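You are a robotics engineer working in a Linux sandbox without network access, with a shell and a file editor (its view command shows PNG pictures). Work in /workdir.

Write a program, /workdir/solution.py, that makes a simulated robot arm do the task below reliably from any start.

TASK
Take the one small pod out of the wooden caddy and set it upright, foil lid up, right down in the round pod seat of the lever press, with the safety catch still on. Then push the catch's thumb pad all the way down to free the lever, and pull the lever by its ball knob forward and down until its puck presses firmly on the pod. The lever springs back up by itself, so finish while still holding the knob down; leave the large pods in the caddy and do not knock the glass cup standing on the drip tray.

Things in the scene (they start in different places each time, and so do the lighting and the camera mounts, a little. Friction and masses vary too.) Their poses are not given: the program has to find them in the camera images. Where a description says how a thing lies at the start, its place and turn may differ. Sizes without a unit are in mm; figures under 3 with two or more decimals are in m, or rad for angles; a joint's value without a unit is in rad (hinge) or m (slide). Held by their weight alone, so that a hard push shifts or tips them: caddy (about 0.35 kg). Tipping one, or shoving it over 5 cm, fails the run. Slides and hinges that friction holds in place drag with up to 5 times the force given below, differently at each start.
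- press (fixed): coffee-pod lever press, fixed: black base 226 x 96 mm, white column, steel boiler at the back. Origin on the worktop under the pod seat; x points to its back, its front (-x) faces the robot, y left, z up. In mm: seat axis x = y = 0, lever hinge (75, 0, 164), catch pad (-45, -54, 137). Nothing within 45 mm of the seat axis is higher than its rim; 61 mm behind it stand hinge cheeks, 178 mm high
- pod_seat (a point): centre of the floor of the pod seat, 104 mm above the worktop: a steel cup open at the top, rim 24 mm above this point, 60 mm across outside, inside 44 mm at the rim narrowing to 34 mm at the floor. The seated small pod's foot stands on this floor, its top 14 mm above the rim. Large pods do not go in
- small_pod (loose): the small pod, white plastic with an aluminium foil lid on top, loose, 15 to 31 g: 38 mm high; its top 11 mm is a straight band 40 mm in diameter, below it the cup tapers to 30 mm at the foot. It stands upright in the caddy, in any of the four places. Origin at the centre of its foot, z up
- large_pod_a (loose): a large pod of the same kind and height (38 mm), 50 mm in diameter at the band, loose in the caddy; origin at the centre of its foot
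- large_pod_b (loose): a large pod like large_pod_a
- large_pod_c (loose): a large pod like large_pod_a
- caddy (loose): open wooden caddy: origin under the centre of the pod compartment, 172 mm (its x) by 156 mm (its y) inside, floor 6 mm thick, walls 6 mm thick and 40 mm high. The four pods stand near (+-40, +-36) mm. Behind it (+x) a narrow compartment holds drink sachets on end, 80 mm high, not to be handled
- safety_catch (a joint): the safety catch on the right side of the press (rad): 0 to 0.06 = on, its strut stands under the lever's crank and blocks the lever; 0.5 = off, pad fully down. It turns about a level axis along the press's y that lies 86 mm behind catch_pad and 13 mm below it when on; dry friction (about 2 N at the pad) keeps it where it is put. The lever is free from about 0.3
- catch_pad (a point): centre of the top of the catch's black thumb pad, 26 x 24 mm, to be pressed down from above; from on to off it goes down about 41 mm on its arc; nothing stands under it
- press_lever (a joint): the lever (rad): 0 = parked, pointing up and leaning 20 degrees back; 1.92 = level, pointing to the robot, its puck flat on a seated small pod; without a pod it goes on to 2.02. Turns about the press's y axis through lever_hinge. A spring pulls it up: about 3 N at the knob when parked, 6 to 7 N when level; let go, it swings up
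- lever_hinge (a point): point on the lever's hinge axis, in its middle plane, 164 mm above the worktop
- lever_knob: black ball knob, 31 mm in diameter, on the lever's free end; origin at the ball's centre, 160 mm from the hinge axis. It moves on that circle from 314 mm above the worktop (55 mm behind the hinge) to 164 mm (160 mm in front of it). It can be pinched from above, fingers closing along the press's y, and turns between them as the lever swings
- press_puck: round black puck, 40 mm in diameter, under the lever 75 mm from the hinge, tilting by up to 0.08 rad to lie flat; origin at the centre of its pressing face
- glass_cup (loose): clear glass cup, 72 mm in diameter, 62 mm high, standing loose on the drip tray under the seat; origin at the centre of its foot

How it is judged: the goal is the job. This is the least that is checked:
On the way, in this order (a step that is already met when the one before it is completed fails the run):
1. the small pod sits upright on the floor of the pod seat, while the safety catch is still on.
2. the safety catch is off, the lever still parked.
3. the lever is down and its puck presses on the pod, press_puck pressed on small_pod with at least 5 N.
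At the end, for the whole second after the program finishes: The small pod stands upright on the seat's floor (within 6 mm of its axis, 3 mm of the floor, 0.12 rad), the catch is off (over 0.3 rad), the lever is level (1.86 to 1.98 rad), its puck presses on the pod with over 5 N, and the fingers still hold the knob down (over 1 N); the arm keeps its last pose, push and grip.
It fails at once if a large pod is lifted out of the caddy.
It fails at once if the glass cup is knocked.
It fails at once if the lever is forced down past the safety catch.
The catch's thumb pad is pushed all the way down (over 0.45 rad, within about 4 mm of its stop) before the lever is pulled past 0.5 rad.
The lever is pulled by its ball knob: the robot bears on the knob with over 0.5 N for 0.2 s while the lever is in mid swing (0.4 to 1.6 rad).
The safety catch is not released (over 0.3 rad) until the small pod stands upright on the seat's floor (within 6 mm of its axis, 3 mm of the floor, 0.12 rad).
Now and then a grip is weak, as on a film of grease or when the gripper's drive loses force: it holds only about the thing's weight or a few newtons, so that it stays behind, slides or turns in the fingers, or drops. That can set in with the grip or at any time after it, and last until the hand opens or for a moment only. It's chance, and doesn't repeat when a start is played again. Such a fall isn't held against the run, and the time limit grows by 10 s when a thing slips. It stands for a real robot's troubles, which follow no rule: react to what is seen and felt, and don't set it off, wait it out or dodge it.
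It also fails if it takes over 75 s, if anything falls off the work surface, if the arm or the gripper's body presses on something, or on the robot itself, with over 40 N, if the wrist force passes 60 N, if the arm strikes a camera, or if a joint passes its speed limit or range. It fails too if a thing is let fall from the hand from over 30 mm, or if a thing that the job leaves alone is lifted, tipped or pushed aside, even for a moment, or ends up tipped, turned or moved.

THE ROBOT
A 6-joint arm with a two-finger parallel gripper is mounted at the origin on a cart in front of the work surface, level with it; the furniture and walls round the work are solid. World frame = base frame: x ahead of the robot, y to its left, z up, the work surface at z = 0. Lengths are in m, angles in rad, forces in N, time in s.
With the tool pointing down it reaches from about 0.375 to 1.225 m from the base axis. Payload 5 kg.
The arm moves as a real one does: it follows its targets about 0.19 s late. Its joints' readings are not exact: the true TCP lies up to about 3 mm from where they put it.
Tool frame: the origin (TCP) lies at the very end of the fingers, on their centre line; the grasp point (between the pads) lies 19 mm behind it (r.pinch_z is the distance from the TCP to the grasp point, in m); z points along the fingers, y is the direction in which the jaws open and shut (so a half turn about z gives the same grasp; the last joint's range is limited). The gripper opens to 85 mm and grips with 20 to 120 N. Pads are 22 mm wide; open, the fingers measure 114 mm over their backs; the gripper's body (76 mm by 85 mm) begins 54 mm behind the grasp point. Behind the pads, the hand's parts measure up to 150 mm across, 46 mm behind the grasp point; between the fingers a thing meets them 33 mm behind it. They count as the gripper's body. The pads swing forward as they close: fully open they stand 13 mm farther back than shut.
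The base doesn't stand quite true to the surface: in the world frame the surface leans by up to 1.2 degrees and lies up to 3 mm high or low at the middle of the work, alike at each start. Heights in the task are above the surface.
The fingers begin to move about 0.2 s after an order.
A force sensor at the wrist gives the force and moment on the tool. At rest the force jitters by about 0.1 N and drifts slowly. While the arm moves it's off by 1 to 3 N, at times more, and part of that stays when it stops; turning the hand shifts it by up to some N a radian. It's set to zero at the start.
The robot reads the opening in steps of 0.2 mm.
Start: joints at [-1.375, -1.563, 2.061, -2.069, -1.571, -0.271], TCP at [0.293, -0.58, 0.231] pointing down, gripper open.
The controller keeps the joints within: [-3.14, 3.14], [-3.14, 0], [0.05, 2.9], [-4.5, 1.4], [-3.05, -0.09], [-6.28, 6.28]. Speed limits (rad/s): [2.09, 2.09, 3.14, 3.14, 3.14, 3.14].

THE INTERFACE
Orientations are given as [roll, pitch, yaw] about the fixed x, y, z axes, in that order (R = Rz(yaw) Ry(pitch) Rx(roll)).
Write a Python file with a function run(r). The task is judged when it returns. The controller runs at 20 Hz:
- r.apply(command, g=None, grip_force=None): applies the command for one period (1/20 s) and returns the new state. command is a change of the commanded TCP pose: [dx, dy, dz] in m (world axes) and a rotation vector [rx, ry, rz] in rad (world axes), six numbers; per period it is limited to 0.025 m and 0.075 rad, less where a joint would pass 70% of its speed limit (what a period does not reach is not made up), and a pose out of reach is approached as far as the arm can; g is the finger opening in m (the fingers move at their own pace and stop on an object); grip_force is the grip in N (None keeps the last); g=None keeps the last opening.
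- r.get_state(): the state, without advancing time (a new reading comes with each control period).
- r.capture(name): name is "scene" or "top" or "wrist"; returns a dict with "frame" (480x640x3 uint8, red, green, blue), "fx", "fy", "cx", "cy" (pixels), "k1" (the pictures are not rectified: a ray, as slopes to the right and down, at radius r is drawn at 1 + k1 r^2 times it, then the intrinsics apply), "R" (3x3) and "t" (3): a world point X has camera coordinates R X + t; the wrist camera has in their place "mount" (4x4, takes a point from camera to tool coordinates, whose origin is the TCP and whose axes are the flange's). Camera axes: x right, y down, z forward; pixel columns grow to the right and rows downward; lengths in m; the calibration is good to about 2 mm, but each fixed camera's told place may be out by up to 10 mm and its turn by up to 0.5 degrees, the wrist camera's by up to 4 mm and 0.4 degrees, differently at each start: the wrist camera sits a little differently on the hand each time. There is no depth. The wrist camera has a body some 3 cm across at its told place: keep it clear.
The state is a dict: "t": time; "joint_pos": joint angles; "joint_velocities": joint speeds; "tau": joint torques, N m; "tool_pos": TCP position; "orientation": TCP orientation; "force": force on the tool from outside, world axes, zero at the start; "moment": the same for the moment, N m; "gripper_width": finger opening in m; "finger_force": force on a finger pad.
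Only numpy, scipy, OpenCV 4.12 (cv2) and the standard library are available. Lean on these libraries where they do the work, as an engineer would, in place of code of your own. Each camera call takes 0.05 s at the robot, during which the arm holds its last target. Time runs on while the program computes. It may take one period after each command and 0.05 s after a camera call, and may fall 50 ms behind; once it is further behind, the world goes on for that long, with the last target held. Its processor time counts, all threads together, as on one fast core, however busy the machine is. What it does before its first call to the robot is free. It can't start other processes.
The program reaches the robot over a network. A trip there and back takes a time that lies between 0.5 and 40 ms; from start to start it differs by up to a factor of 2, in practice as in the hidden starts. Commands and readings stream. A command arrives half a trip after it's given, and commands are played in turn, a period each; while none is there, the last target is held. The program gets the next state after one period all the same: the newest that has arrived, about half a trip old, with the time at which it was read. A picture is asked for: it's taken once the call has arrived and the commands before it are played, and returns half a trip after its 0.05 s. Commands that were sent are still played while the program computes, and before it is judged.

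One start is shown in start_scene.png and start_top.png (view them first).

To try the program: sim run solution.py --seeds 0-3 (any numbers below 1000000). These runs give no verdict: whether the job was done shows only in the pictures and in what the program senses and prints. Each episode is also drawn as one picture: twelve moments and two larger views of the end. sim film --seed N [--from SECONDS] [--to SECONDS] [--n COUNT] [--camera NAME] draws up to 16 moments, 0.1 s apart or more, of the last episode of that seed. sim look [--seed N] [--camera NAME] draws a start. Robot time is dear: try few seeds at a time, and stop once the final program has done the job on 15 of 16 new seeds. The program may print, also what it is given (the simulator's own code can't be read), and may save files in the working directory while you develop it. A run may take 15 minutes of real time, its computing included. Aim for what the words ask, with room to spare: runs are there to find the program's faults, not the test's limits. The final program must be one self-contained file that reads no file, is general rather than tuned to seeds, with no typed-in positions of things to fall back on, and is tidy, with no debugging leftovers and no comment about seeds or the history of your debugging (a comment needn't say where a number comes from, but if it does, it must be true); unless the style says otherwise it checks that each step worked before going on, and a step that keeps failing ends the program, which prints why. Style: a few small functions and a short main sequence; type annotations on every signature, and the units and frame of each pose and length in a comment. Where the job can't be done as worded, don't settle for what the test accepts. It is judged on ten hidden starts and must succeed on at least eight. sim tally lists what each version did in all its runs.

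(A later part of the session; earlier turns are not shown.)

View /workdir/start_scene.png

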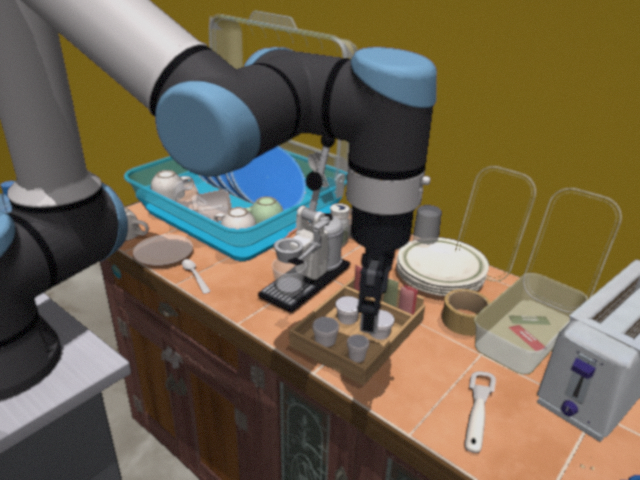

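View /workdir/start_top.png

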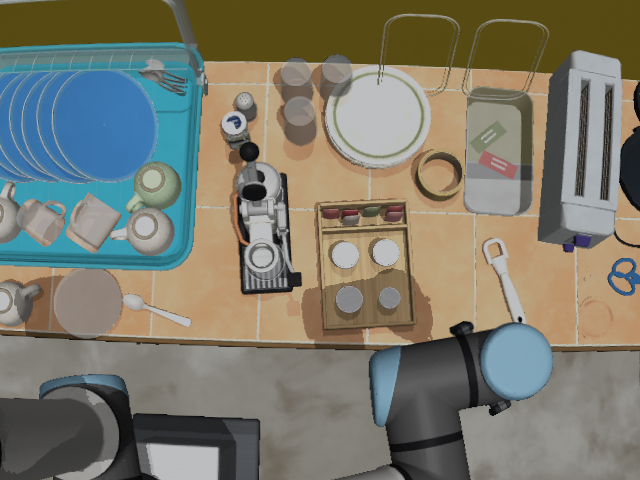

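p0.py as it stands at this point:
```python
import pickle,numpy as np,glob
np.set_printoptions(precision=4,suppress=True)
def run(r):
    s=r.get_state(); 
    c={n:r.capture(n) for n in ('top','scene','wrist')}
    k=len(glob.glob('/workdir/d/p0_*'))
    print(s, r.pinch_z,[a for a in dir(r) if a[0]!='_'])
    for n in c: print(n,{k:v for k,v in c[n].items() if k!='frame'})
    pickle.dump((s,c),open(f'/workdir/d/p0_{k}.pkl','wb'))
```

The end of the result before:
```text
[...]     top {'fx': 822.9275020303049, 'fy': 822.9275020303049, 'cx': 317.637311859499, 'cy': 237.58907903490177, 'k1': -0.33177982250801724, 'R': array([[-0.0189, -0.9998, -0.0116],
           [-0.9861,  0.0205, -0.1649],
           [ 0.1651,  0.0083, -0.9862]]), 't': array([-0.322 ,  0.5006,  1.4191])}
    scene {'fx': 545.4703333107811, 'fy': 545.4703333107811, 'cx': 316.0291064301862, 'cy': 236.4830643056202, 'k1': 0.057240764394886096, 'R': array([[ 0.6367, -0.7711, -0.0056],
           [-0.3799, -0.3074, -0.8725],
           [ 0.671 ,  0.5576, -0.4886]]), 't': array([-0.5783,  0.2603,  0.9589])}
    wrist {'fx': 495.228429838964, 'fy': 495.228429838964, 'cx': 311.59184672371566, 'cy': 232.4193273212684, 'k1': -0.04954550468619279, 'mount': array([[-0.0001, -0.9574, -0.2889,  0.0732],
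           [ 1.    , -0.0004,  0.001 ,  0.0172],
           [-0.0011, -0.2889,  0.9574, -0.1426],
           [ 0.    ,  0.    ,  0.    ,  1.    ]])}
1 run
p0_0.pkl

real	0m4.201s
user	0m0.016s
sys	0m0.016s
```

```bash
cd /workdir; sed -i '/print(/d' p0.py; sim run p0.py --seeds 2-6 | grep seed; python3 -c "
import cv2,numpy as np,pickle
o=[];o2=[]
for k in range(6):
    s,c=pickle.load(open(f'd/p0_{k}.pkl','rb'))
    print(c['wrist']['mount'][:3,3],c['wrist']['mount'][:3,2],c['wrist']['fx'],c['wrist']['k1'],-c['top']['R'].T@c['top']['t'],-c['scene']['R'].T@c['scene']['t'])
    if k<3:
      o.append(cv2.resize(c['top']['frame'][120:330,170:300,::-1],None,fx=4,fy=4,interpolation=cv2.INTER_CUBIC))
      o2.append(cv2.resize(c['scene']['frame'][120:330,240:370,::-1],None,fx=4,fy=4,interpolation=cv2.INTER_CUBIC))
cv2.imwrite('m.png',np.vstack([np.hstack(o),np.hstack(o2)]))"
```

View /workdir/m.png

```text
seed 2: ran (1.55 s)
seed 3: ran (1.57 s)
seed 4: ran (1.53 s)
seed 5: ran (1.57 s)
seed 6: ran (1.56 s)
[ 0.07320108  0.01717376 -0.14257713] [-0.28885251  0.00104736  0.95737304] 495.228429838964 -0.04954550468619279 [ 0.25319462 -0.34402659  1.47843024] [-0.17631202 -0.90062434  0.69239573]
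[ 0.07320044  0.01717565 -0.14257854] [-0.28885251  0.00104736  0.95737304] 495.228429838964 -0.04954550468619279 [ 0.242527   -0.35387892  1.51150741] [-0.20023453 -0.91732362  0.69765467]
[ 0.07320086  0.01717455 -0.14257687] [-0.28885251  0.00104736  0.95737304] 495.228429838964 -0.04954550468619279 [ 0.25739017 -0.35398321  1.50577787] [-0.18944321 -0.90480289  0.70251041]
[ 0.0732004   0.01717584 -0.14257824] [-0.28885251  0.00104736  0.95737304] 495.228429838964 -0.04954550468619279 [ 0.23153322 -0.347264    1.50413609] [-0.18541238 -0.88999888  0.69317086]
[ 0.07320132  0.01717299 -0.14257703] [-0.28885251  0.00104736  0.95737304] 495.228429838964 -0.04954550468619279 [ 0.25627409 -0.34633634  1.47329137] [-0.18358388 -0.89539293  0.71760152]
[ 0.07320106  0.01717388 -0.14257688] [-0.28885251  0.00104736  0.95737304] 495.228429838964 -0.04954550468619279 [ 0.23749498 -0.36503523  1.5077542 ] [-0.17589535 -0.88926122  0.71849015]
```

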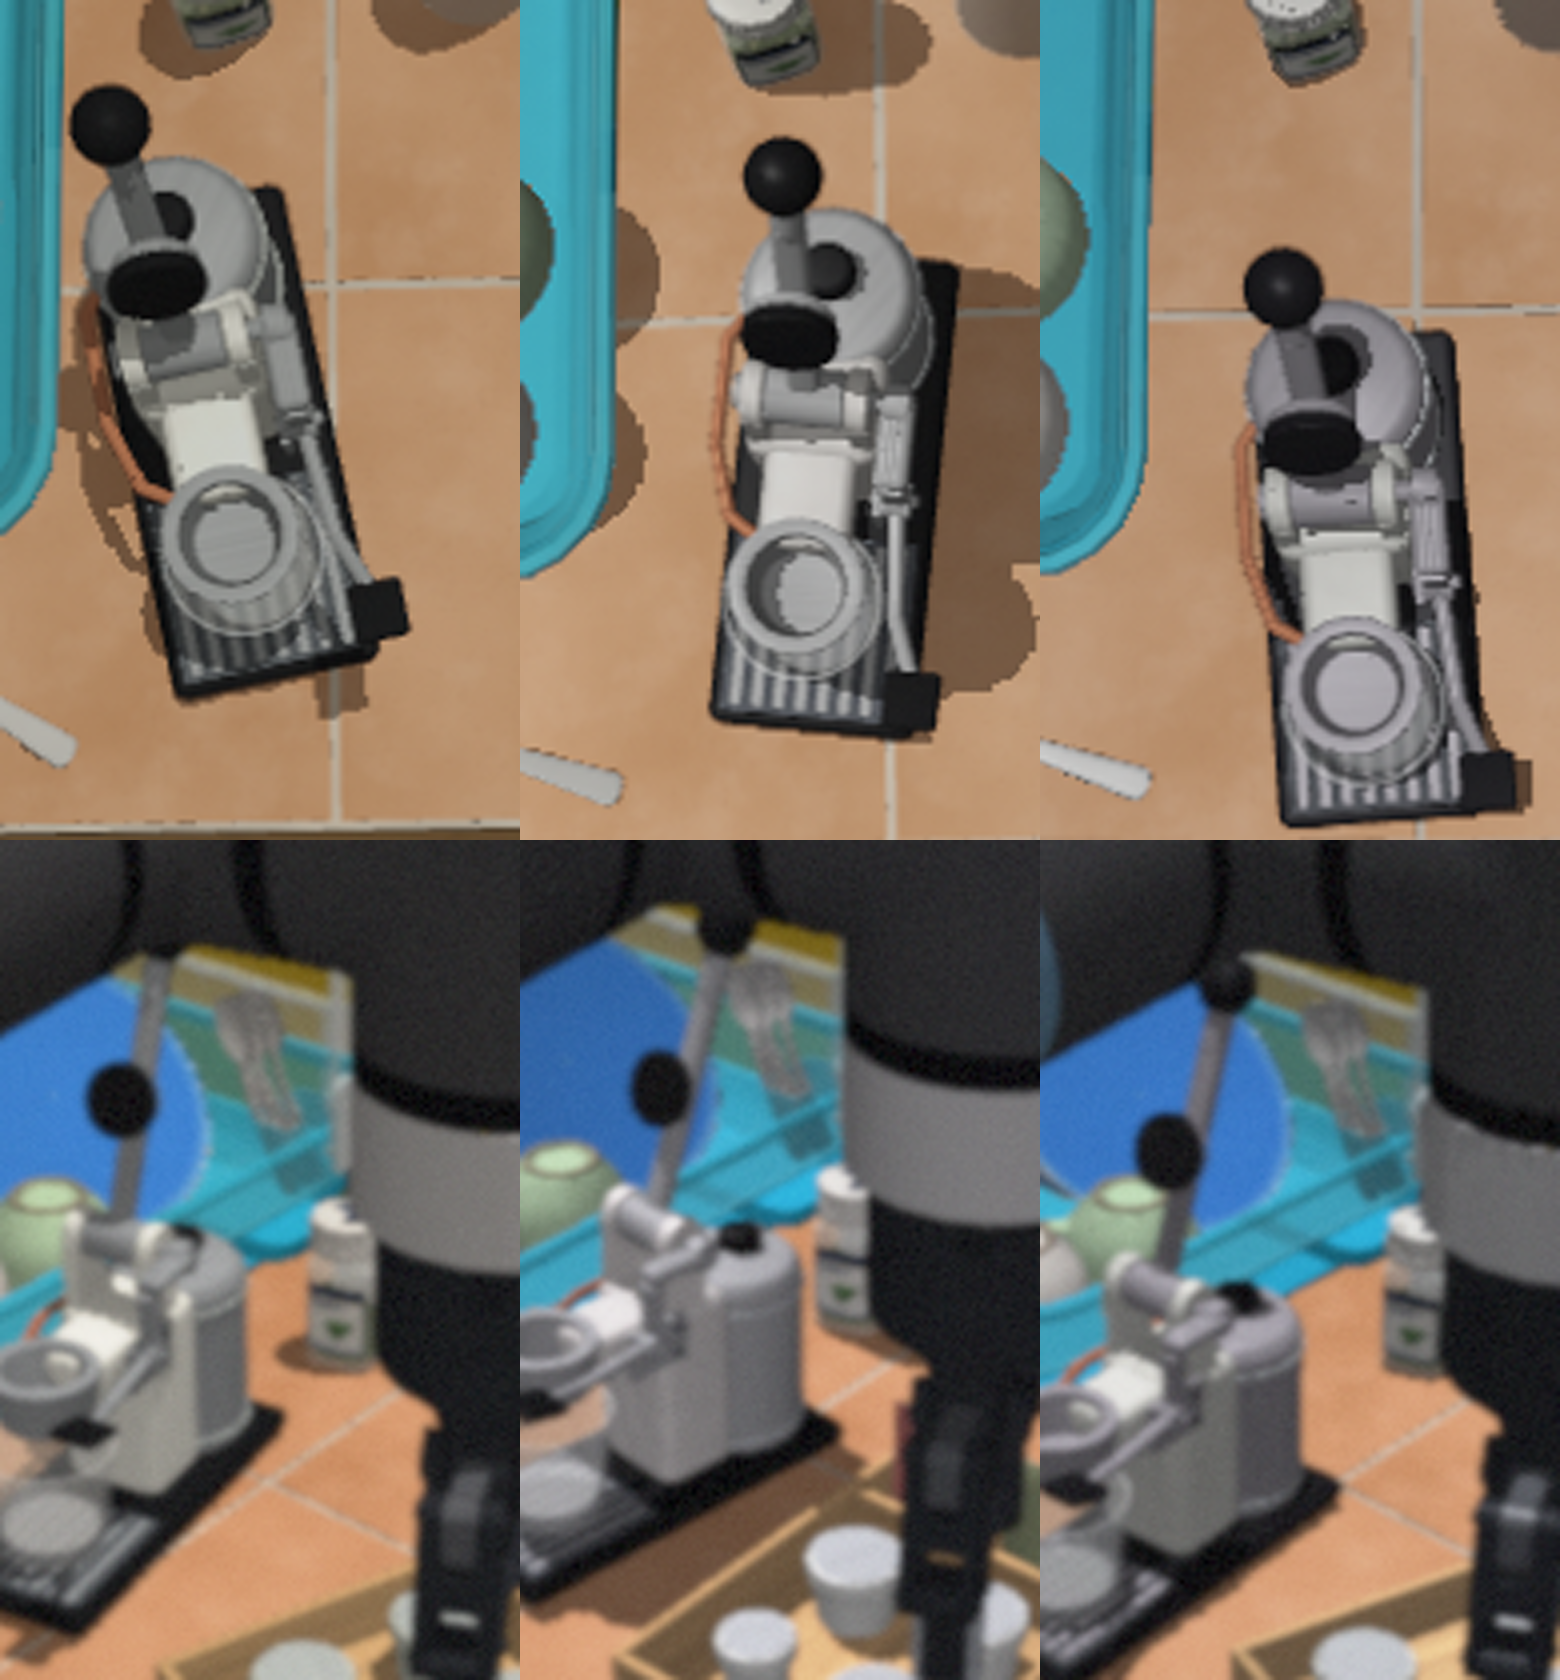

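```bash
cd /workdir; cat > base.py <<'E'
from __future__ import annotations
import itertools
from dataclasses import dataclass
from typing import Any, Callable
import cv2
import numpy as np
from scipy.ndimage import map_coordinates
from scipy.optimize import least_squares
from scipy.spatial.transform import Rotation
Array = np.ndarray
DT=0.05
HINGE=np.array([.075,0,.164]); PAD=np.array([-.045,-.054,.137]); RIM=np.array([0,0,.128])
def lever_point(a,l=.16):
    b=a-np.radians(20); return HINGE+l*np.array([-np.sin(b),0,np.cos(b)])
def rot_z(a): return Rotation.from_euler('z',a).as_matrix()
def down(yaw): return Rotation.from_euler('xyz',[np.pi,0,yaw])
class View:
    def __init__(s,c,st):
        s.rgb=c['frame']; s.f=np.array([c['fx'],c['fy']]); s.c=np.array([c['cx'],c['cy']]); s.k1=c['k1']
        if 'mount' in c:
            Rt=Rotation.from_euler('xyz',st['orientation']).as_matrix()
            s.R=Rt@c['mount'][:3,:3]; s.o=st['tool_pos']+Rt@c['mount'][:3,3]
        else: s.R=c['R'].T; s.o=-s.R@c['t']
    def project(s,P):
        q=(P-s.o)@s.R; u=q[...,:2]/q[...,2:]
        return u*(1+s.k1*(u*u).sum(-1,keepdims=True))*s.f+s.c
    def rays(s,p):
        d=(np.asarray(p,float)-s.c)/s.f; u=d
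        for _ in range(8): u=d/(1+s.k1*(u*u).sum(-1,keepdims=True))
        return np.concatenate([u,np.ones_like(u[...,:1])],-1)@s.R.T
    def on_level(s,p,z):
        d=s.rays(p); return s.o+d*(z-s.o[2])/d[...,2:]
def sample(img,px): return map_coordinates(img,[px[...,1],px[...,0]],order=1,mode='nearest')
def masks(rgb):
    hsv=cv2.cvtColor(cv2.GaussianBlur(rgb,(0,0),.7),cv2.COLOR_RGB2HSV)
    dark=hsv[...,2]<55
    return dark,(hsv[...,1]<50)&~dark
def rough_press(v):
    dark,grey=[m.astype(np.float32) for m in masks(v.rgb)]
    K=lever_point(0)
    rad=.0155*v.f[0]/(v.o[2]-K[2])
    blob=cv2.GaussianBlur(dark,(0,0),rad*.6)-cv2.GaussianBlur(dark,(0,0),rad*1.2)
    ys,xs=np.nonzero((blob==cv2.dilate(blob,np.ones((9,9))))&(blob>.2))
    dark=cv2.GaussianBlur(dark,(0,0),rad*.4); grey=cv2.GaussianBlur(grey,(0,0),rad*.8)
    kn=v.on_level(np.c_[xs,ys],K[2]); yaws=np.arange(-1.2,1.2,.01); Rs=rot_z(yaws)
    at=lambda p: v.project(kn[:,None]+Rs@(p-K))
    sc=2*blob[ys,xs][:,None]+sample(dark,at(PAD))+sample(dark,at(np.array([.08,0,.242])))+sample(grey,at(RIM))+sample(grey,at(HINGE))+sample(grey,at(RIM+[.04,0,0]))
    i,j=np.unravel_index(sc.argmax(),sc.shape)
    return kn[i]-Rs[j]@K,yaws[j],np.sort(sc.max(1))[::-1][:3]
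def rough_pods(v):
    _,g=masks(v.rgb)
    g=cv2.morphologyEx(g.astype(np.uint8),cv2.MORPH_OPEN,np.ones((5,5)))
    D=[]
    for c in cv2.findContours(g,cv2.RETR_LIST,cv2.CHAIN_APPROX_NONE)[0]:
        P=v.on_level(c[:,0],.044)[:,:2].astype(np.float32)*1000
        cen,R=cv2.minEnclosingCircle(P); r=np.sqrt(cv2.contourArea(P)/np.pi)
        if 15<r<31 and r>.8*R: D.append(np.r_[cen,r]/1000)
    want=np.array([72,72,80,80,107.6,107.6])/1000
    from scipy.spatial.distance import pdist
    best=min(itertools.combinations(D,4),key=lambda q:np.abs(np.sort(pdist(np.array(q)[:,:2]))-want).max())
    return np.array(sorted(best,key=lambda d:d[2])),np.sort(pdist(np.array(best)[:,:2])),len(D)
class Arm:
    def __init__(s,r):
        s.r=r; s.s=r.get_state(); s.p=s.s['tool_pos'].copy(); s.q=Rotation.from_euler('xyz',s.s['orientation'])
    def step(s,p=None,q=None,g=None,f=None):
        p=s.p if p is None else np.array(p,float); q=s.q if q is None else q
        s.s=s.r.apply(np.r_[p-s.p,(q*s.q.inv()).as_rotvec()],g,f); s.p=p; s.q=q
    def wait(s,t):
        for _ in range(round(t/DT)): s.step()
    def move(s,p,q=None,v=.3):
        p0,q0=s.p,s.q; q=q0 if q is None else q; w=(q*q0.inv()).as_rotvec(); d=np.array(p)-p0
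        T=max(1.5*np.linalg.norm(d)/v,1.5*np.linalg.norm(w)/1.3,np.sqrt(6*np.linalg.norm(d)/1.5),.1); n=int(np.ceil(T/DT))
        for i in range(1,n+1):
            u=i/n; u=u*u*(3-2*u); s.step(p0+u*d,Rotation.from_rotvec(u*w)*q0)
E
python3 -c "
from base import *
import pickle,time
np.set_printoptions(precision=4,suppress=True,linewidth=200)
for k in range(6):
    s,c=pickle.load(open(f'd/p0_{k}.pkl','rb')); v=View(c['top'],s);t=time.time()
    print(rough_press(v),*rough_pods(v),time.time()-t)
"
```

```text
(array([ 0.4543, -0.1827,  0.    ]), np.float64(0.19000000000000128), array([5.253 , 4.4962, 4.4068], dtype=float32)) [[ 0.4101 -0.4324  0.0187]
 [ 0.5101 -0.391   0.0236]
 [ 0.4826 -0.4585  0.0237]
 [ 0.4342 -0.3672  0.0237]] [0.0696 0.0729 0.077  0.0795 0.1033 0.1082] 8 0.04643082618713379
(array([ 0.4591, -0.1955,  0.    ]), np.float64(-0.129999999999999), array([5.2488, 4.6769, 4.6272], dtype=float32)) [[ 0.4298 -0.3657  0.0189]
 [ 0.5122 -0.4367  0.0241]
 [ 0.4307 -0.4369  0.0242]
 [ 0.5087 -0.3635  0.0243]] [0.0713 0.0733 0.0789 0.0815 0.1071 0.1087] 6 0.04105830192565918
(array([ 0.4073, -0.2187,  0.    ]), np.float64(0.08000000000000118), array([5.1522, 5.1011, 4.8997], dtype=float32)) [[ 0.5284 -0.4108  0.0194]
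 [ 0.4493 -0.384   0.0242]
 [ 0.4293 -0.4546  0.0242]
 [ 0.5039 -0.4778  0.0244]] [0.0714 0.0734 0.0781 0.0835 0.1084 0.1085] 6 0.030979394912719727
(array([ 0.4757, -0.1943,  0.    ]), np.float64(-0.06999999999999895), array([5.3174, 4.963 , 4.5752], dtype=float32)) [[ 0.5225 -0.4209  0.0191]
 [ 0.4462 -0.4022  0.0239]
 [ 0.4617 -0.3358  0.0241]
 [ 0.5397 -0.3499  0.0243]] [0.0681 0.073  0.0786 0.0792 0.1046 0.107 ] 7 0.03190183639526367
(array([ 0.4953, -0.1771,  0.    ]), np.float64(-0.13999999999999901), array([5.2768, 4.6138, 4.4608], dtype=float32)) [[ 0.5486 -0.3427  0.0194]
 [ 0.4542 -0.3899  0.0239]
 [ 0.4743 -0.3209  0.0242]
 [ 0.5322 -0.4104  0.0242]] [0.0697 0.0718 0.0774 0.0807 0.1055 0.1066] 6 0.0353391170501709
(array([ 0.4517, -0.1863,  0.    ]), np.float64(-0.019999999999998908), array([4.7651, 4.6942, 4.5222], dtype=float32)) [[ 0.4439 -0.3914  0.0195]
 [ 0.4442 -0.3224  0.0243]
 [ 0.524  -0.3175  0.0245]
 [ 0.5233 -0.3904  0.0245]] [0.069  0.0729 0.0794 0.0799 0.1042 0.1091] 7 0.03618216514587402
```

```bash
cd /workdir; cat base.py > p1.py; cat >> p1.py <<'E'
import pickle,glob
np.set_printoptions(precision=4,suppress=True,linewidth=200)
def run(r):
    a=Arm(r); L=[]
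    def snap(tag):
        a.wait(.5); c=r.capture('wrist'); L.append((tag,c,r.get_state())); print(tag,a.s['t'],a.s['tool_pos']-a.p,a.s['force'],a.s['gripper_width'])
    c=r.capture('top'); L.append(('top',c,a.s)); v=View(c,a.s)
    o,y,_=rough_press(v); P=rough_pods(v)[0]
    cen=np.r_[P[:,:2].mean(0),0]; sm=np.r_[P[0,:2],0]
    a.move(cen+rot_z(-np.pi/2)@[-.03,0,.17],down(-np.pi/2)); snap('c0')
    a.move(cen+rot_z(-np.pi)@[-.03,0,.17],down(-np.pi)); snap('c1')
    a.step(g=.052)
    a.move(sm+rot_z(-np.pi)@[-.05,0,.11],down(-np.pi)); snap('c2')
    a.move(sm+[0,0,.07],down(-np.pi)); snap('c3')
    a.move(sm+[0,0,.22]); a.step(g=.085)
    R=rot_z(y); q=down(y-np.pi)
    a.move(o+R@[-.02,-.06,.22],q); snap('p0')
    a.move(o+R@[.02,0,.20],q); snap('p1')
    a.move(o+R@[0,0,.16],q); snap('p2')
    a.move(o+R@[0,0,.36],q); snap('p3')
    a.move(o+R@[.10,0,.37],q); snap('p4')
    a.move(o+R@[.10,0,.37],down(y-np.pi/2)); snap('p5')
    a.step(g=0);a.wait(.8)
    a.move(o+R@[.05,0,.37],down(y)); snap('p6')
    pickle.dump(L,open(f'/workdir/d/p1_{len(glob.glob("/workdir/d/p1_*"))}.pkl','wb'))
E
sim run p1.py --seeds 1; cat > mont.py <<'E'
import cv2,numpy as np
def mont(I,n=3,f='m.png'):
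    I=list(I)
    while len(I)%n: I.append(I[0]*0)
    cv2.imwrite(f,np.vstack([np.hstack(I[i:i+n]) for i in range(0,len(I),n)])[...,::-1])
E
python3 -c "
from mont import *
import pickle
mont([c['frame'] for t,c,s in pickle.load(open('d/p1_0.pkl','rb'))[1:]])"
```

View /workdir/m.png

```text
seed 1: ran (21.15 s)
  peaks (forces smoothed over 0.04 s; joint_speed as a share of its limit): {'wrist_N': 1.28, 'joint_speed': 0.41}
  printed:
    c0 1.9167 [-0.0001 -0.0001  0.    ] [-0.5742 -0.2194  0.0276] 0.08532000000000001
    c1 4.3417 [-0.  0. -0.] [-1.6359  0.8446 -0.0671] 0.08532000000000001
    c2 5.525 [0.0001 0.0001 0.0002] [-1.4068  0.6818  0.3044] 0.052020000000000004
    c3 6.6583 [0.0001 0.     0.0001] [-1.4967  0.6404 -0.0151] 0.052020000000000004
    p0 9.0917 [-0.     -0.0002  0.    ] [-1.648   0.3552 -0.0735] 0.08496000000000001
    p1 10.2167 [-0.0001 -0.0002  0.0001] [-1.2891  0.2512  0.1253] 0.08496000000000001
    p2 11.2417 [0.0001 0.     0.0001] [-1.4264  0.7236  0.0189] 0.08496000000000001
    p3 12.825 [ 0.     -0.     -0.0002] [-1.6754  0.7237  0.1269] 0.08496000000000001
    p4 14.0583 [-0.0002 -0.0001 -0.    ] [-1.5421  0.496  -0.1773] 0.08496000000000001
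    p5 16.4917 [-0.  0. -0.] [-0.4827 -0.1467  0.1302] 0.08496000000000001
    p6 19.7667 [0. 0. 0.] [ 0.5186  1.0477 -0.144 ] 0.0
seed 1 drawn, picture: /workdir/pics/film_7_1.png
1 run
```

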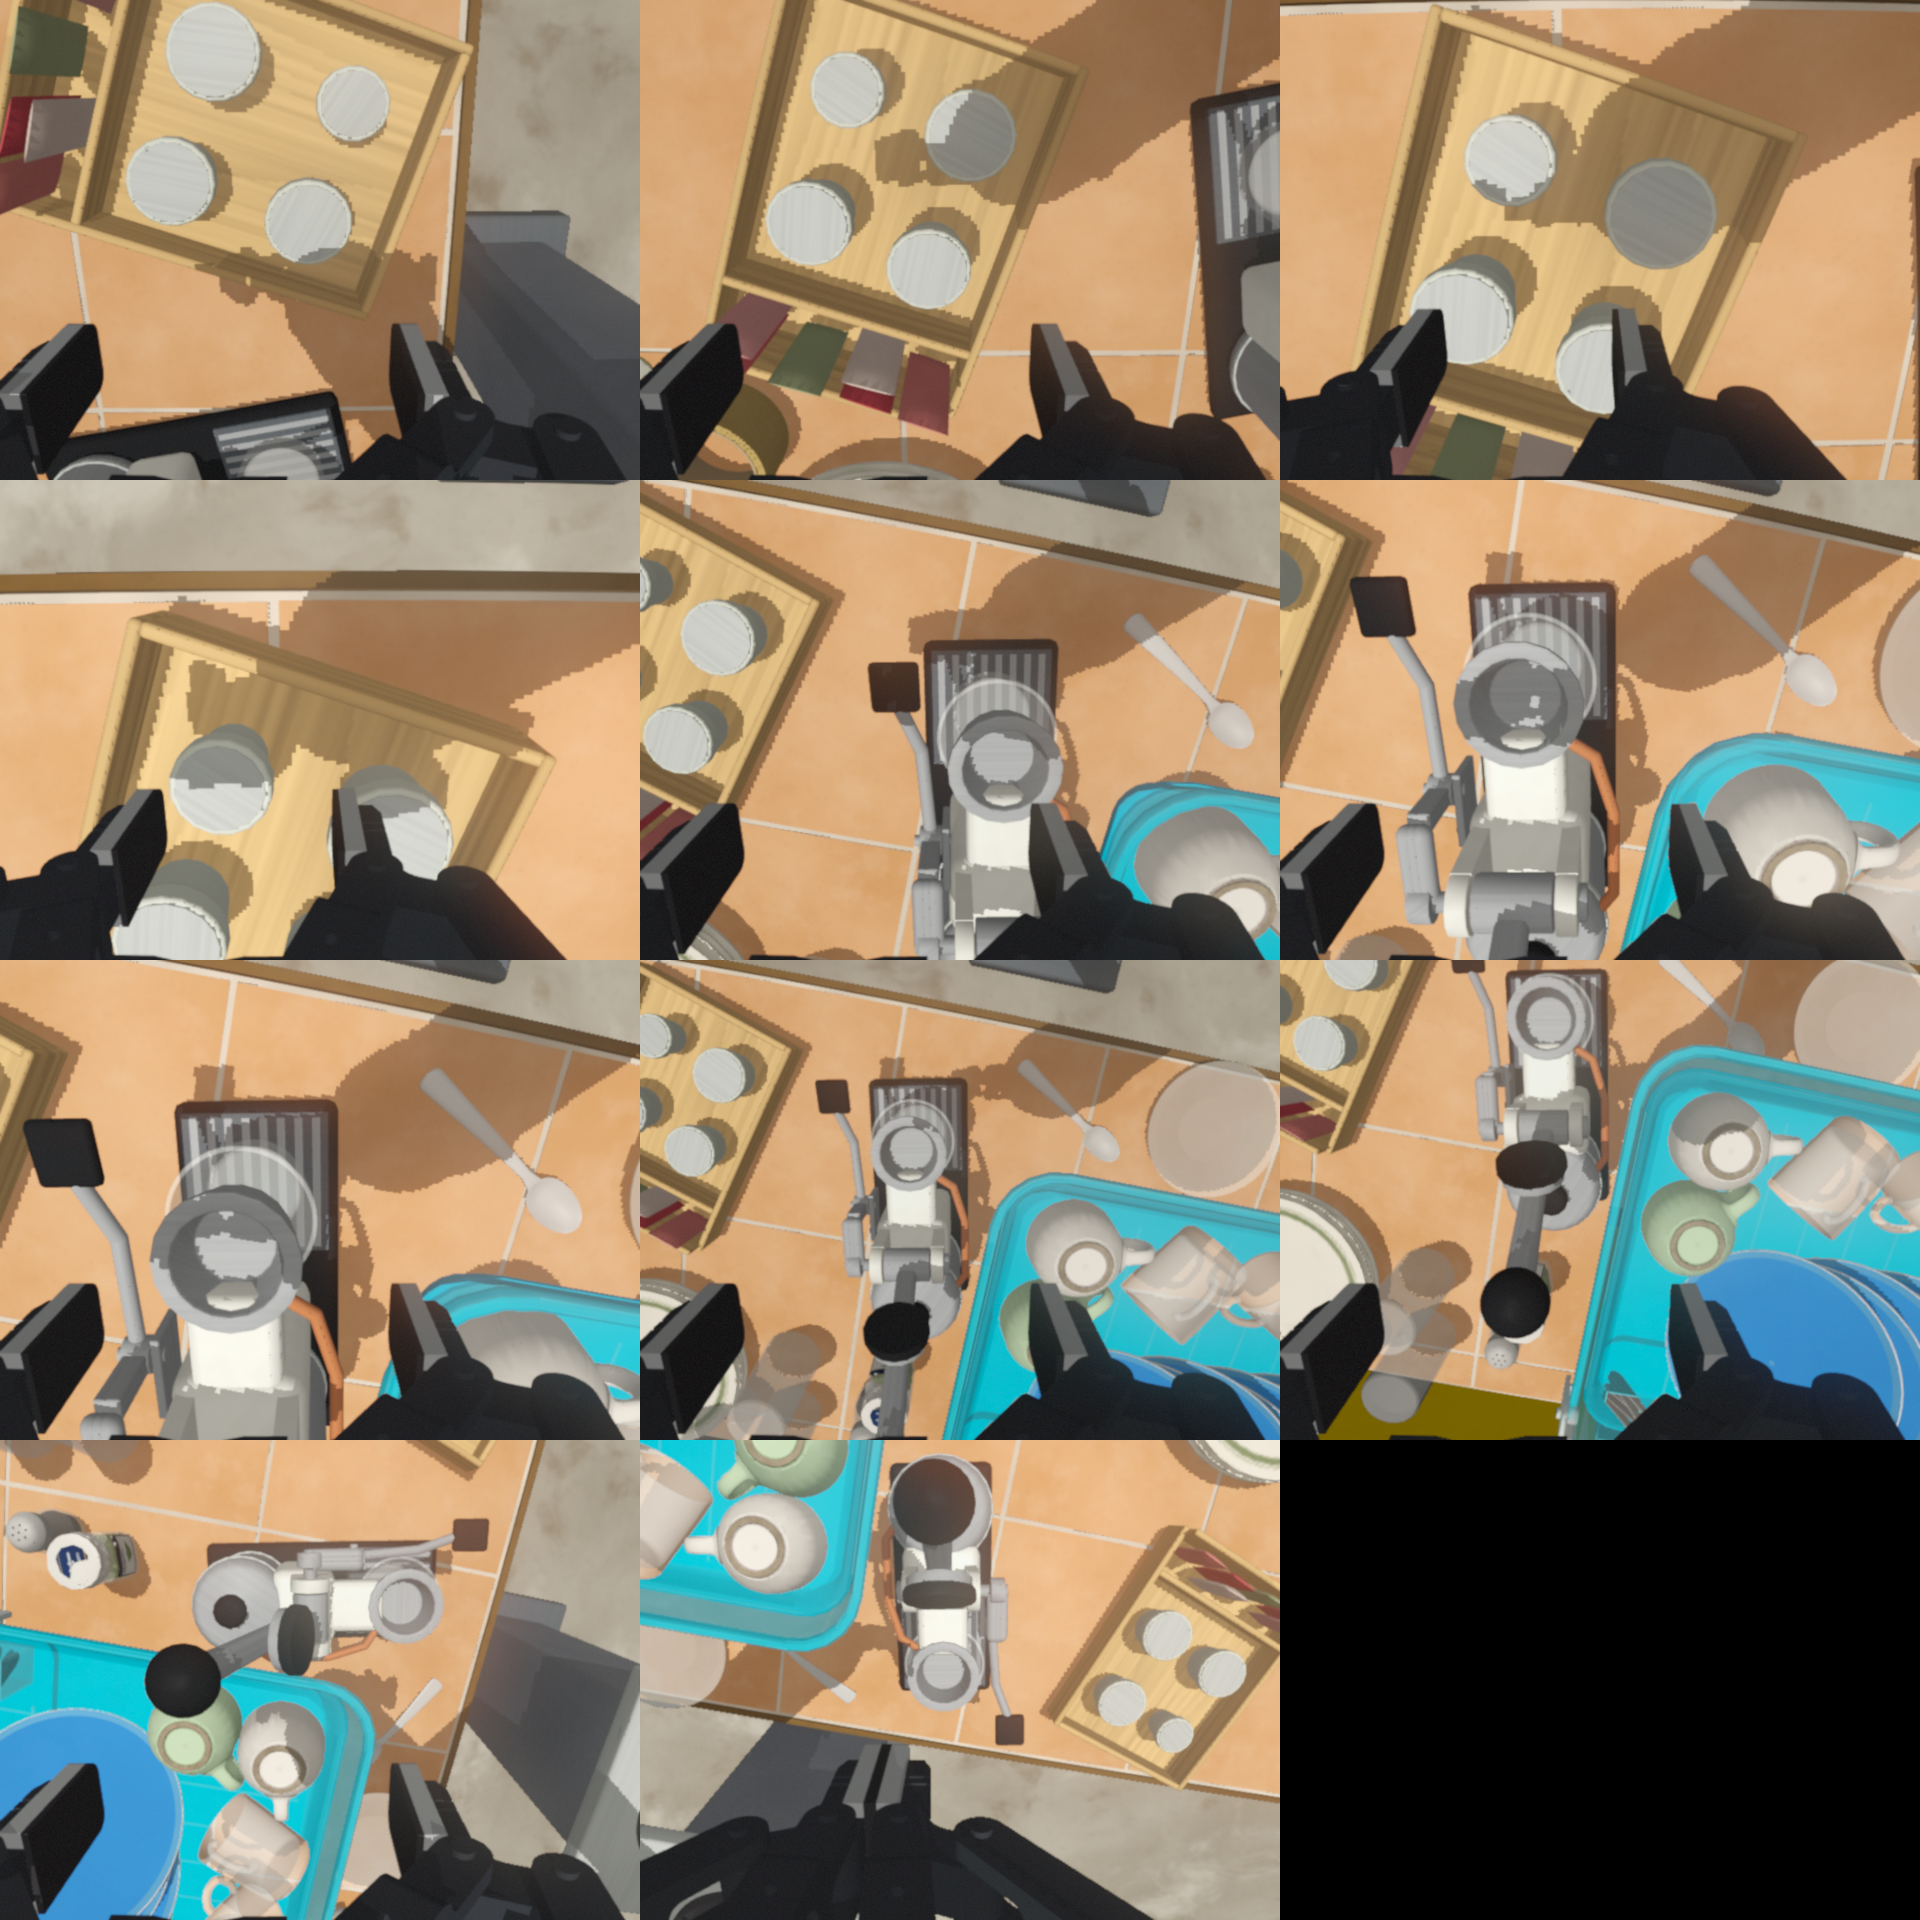

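```bash
cd /workdir; cat > fit.py <<'E'
from base import *
def ring(r,z=0.):
    a=np.linspace(0,2*np.pi,48,endpoint=False); return np.c_[r*np.cos(a),r*np.sin(a),np.full(48,z)]
def pod_shape(r): return [np.vstack([ring(r),ring(r,-.011),ring(r-.005,-.038)])]
SEAT=[ring(.03),ring(.022)]
PADS=[np.array(list(itertools.product((-.013,.013),(-.012,.012),(0,-.003))))]
KNOB=[np.vstack([ring(.0155*np.cos(a),.0155*np.sin(a)) for a in np.linspace(-1.4,1.4,21)])]
def outline(v,shape,c,n=64):
    P=[];N=[]
    for cl in shape:
        h=cv2.convexHull(v.project(c+cl).astype(np.float32))[:,0].astype(float); h=np.vstack([h,h[:1]])
        s=np.r_[0,np.cumsum(np.linalg.norm(np.diff(h,axis=0),axis=1))]; u=np.linspace(0,s[-1],n,endpoint=False)
        p=np.c_[np.interp(u,s,h[:,0]),np.interp(u,s,h[:,1])]; t=np.roll(p,-1,0)-np.roll(p,1,0)
        P.append(p);N.append(np.c_[t[:,1],-t[:,0]]/np.linalg.norm(t,axis=1)[:,None])
    return np.vstack(P),np.vstack(N)
def chan(rgb,kind):
    L=np.log(cv2.GaussianBlur(rgb.astype(np.float32),(0,0),.8)+60)
    return {'grey':L[...,2]-L[...,0],'dark':-L.mean(-1),'any':L.mean(-1)}[kind]
def locate(v,shape,kind,c,reach):
    im=chan(v.rgb,kind)
    def edge(p,n):
        d=sample(im,p-n)-sample(im,p+n); return np.abs(d) if kind=='any' else d
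    p,n=outline(v,shape,c); R=reach*v.f[0]/np.linalg.norm(c-v.o)
    g=np.arange(-R,R+1,2.); S=np.stack(np.meshgrid(g,g),-1).reshape(-1,2)
    sh=S[np.clip(edge(p[::2]+S[:,None],1.5*n[::2]),-.1,.12).mean(1).argmax()]; sc=1
    for it in range(5):
        d=v.rays(v.project(c)+sh); c=v.o+d*((c-v.o)@v.R[:,2])/sc
        p,n=outline(v,shape,c); w=4 if it<2 else 2.5
        t=np.arange(-w,w+.01,.25); e=edge(p[:,None]+t[:,None]*n[:,None],n[:,None])
        m=e.max(1); W=np.clip(e-.7*m[:,None],0,None)+1e-9; off=(W*t).sum(1)/W.sum(1); ok=m>.025
        A=np.c_[n,((p-v.project(c))*n).sum(1)]
        x=least_squares(lambda x:(A@x-off)*ok,np.zeros(3),jac=lambda x:A*ok[:,None],loss='cauchy',f_scale=.7,x_scale=[1,1,.03]).x
        sh=x[:2];sc=1+x[2]
    return c,(ok&(abs(off)<1.2)).mean(),p
if __name__=='__main__':
    import pickle,time,sys
    from mont import mont
    np.set_printoptions(precision=1,suppress=True,linewidth=200)
    L=pickle.load(open('d/p1_0.pkl','rb')); v=View(*L[0][1:]); o,y,_=rough_press(v);P=rough_pods(v)[0]; I=[]
    for tag,c,s in L[1:]:
        v=View(c,s); im=v.rgb.copy()
        F=[(f'pod{i}',pod_shape(.025 if i else .02),'grey',np.r_[P[i,:2],.044]) for i in range(4)] if tag[0]=='c' else [('seat',SEAT,'any',o+RIM),('pad',PADS,'dark',o+rot_z(y)@PAD)]+([('knob',KNOB,'dark',o+rot_z(y)@lever_point(0))] if tag>'p3' else [])
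        for nm,sh,k,g in F:
            t=time.time(); c,q,p=locate(v,sh,k,g,.025); print(tag,nm,c*1e3,(c-g)*1e3,round(q,2),round(time.time()-t,3))
            for a in p: cv2.circle(im,tuple(np.round(a).astype(int)),1,(255,0,0),-1)
        I.append(im)
    mont(I)
E
python3 fit.py | sort -k2,2 -s
```

View /workdir/m.png

```text
p4 knob [ 593.4 -173.4  313.4] [ 11.7 -15.1  -0.9] 1.0 0.034
p5 knob [ 590.6 -166.5  313.8] [ 8.9 -8.2 -0.6] 1.0 0.033
p6 knob [ 584.9 -168.5  316.1] [  3.2 -10.2   1.8] 1.0 0.032
p0 pad [ 436.6 -259.1  115.4] [ 16.3 -14.8 -21.6] 0.27 0.035
p1 pad [ 434.4 -267.7  112. ] [ 14.2 -23.4 -25. ] 0.25 0.037
p2 pad [ 439.8 -270.7  107.9] [ 19.5 -26.4 -29.1] 0.19 0.044
p3 pad [ 435.4 -264.   111.8] [ 15.1 -19.8 -25.2] 0.39 0.04
p4 pad [ 428.6 -265.1  109.2] [  8.4 -20.8 -27.8] 0.39 0.029
p5 pad [ 422.2 -255.   105.3] [  1.9 -10.8 -31.7] 0.39 0.037
p6 pad [ 417.4 -258.6  114. ] [ -2.9 -14.4 -23. ] 0.45 0.033
c0 pod0 [ 419.5 -445.1   37.4] [  9.4 -12.7  -6.6] 1.0 0.038
c1 pod0 [ 419.3 -451.6   35.8] [  9.2 -19.2  -8.2] 1.0 0.028
c2 pod0 [ 419.6 -451.    36.7] [  9.5 -18.6  -7.3] 1.0 0.033
c3 pod0 [ 421.6 -450.9   36.3] [ 11.5 -18.5  -7.7] 0.98 0.038
c0 pod1 [ 522.3 -402.    37.8] [ 12.3 -11.   -6.2] 0.97 0.028
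c1 pod1 [ 522.2 -408.7   38.7] [ 12.2 -17.7  -5.3] 1.0 0.029
c2 pod1 [ 522.7 -408.    39.7] [ 12.7 -17.   -4.3] 0.59 0.029
c3 pod1 [ 440.3 -402.4  139.7] [-69.7 -11.4  95.7] 0.06 0.036
c0 pod2 [ 494.1 -471.7   37.8] [ 11.5 -13.2  -6.2] 1.0 0.025
c1 pod2 [ 494.4 -478.3   37.2] [ 11.8 -19.8  -6.8] 1.0 0.029
c2 pod2 [ 495.  -477.9   38.1] [ 12.4 -19.4  -5.9] 0.81 0.033
c3 pod2 [ 496.7 -477.5   38.3] [ 14.2 -19.   -5.7] 0.45 0.028
c0 pod3 [ 443.9 -378.2   38.5] [  9.7 -11.1  -5.5] 1.0 0.025
c1 pod3 [ 443.5 -384.7   40.1] [  9.3 -17.5  -3.9] 1.0 0.03
c2 pod3 [ 444.  -383.9   38.5] [  9.8 -16.8  -5.5] 0.98 0.03
c3 pod3 [ 445.3 -383.6   39.9] [ 11.1 -16.4  -4.1] 0.64 0.032
p0 seat [ 466.2 -195.9  127.6] [ 11.9 -13.2  -0.4] 0.79 0.035
p1 seat [ 466.  -196.9  127.5] [ 11.7 -14.2  -0.5] 0.57 0.042
p2 seat [ 466.3 -196.9  127.9] [ 12.  -14.2  -0.1] 0.69 0.058
p3 seat [ 467.8 -197.1  121.8] [ 13.5 -14.4  -6.2] 0.88 0.03
p4 seat [ 465.7 -197.7  125.5] [ 11.4 -14.9  -2.5] 0.81 0.03
p5 seat [ 463.8 -191.2  124.1] [ 9.5 -8.5 -3.9] 0.92 0.03
p6 seat [ 458.6 -192.8  125.6] [  4.3 -10.   -2.4] 0.84 0.031
```

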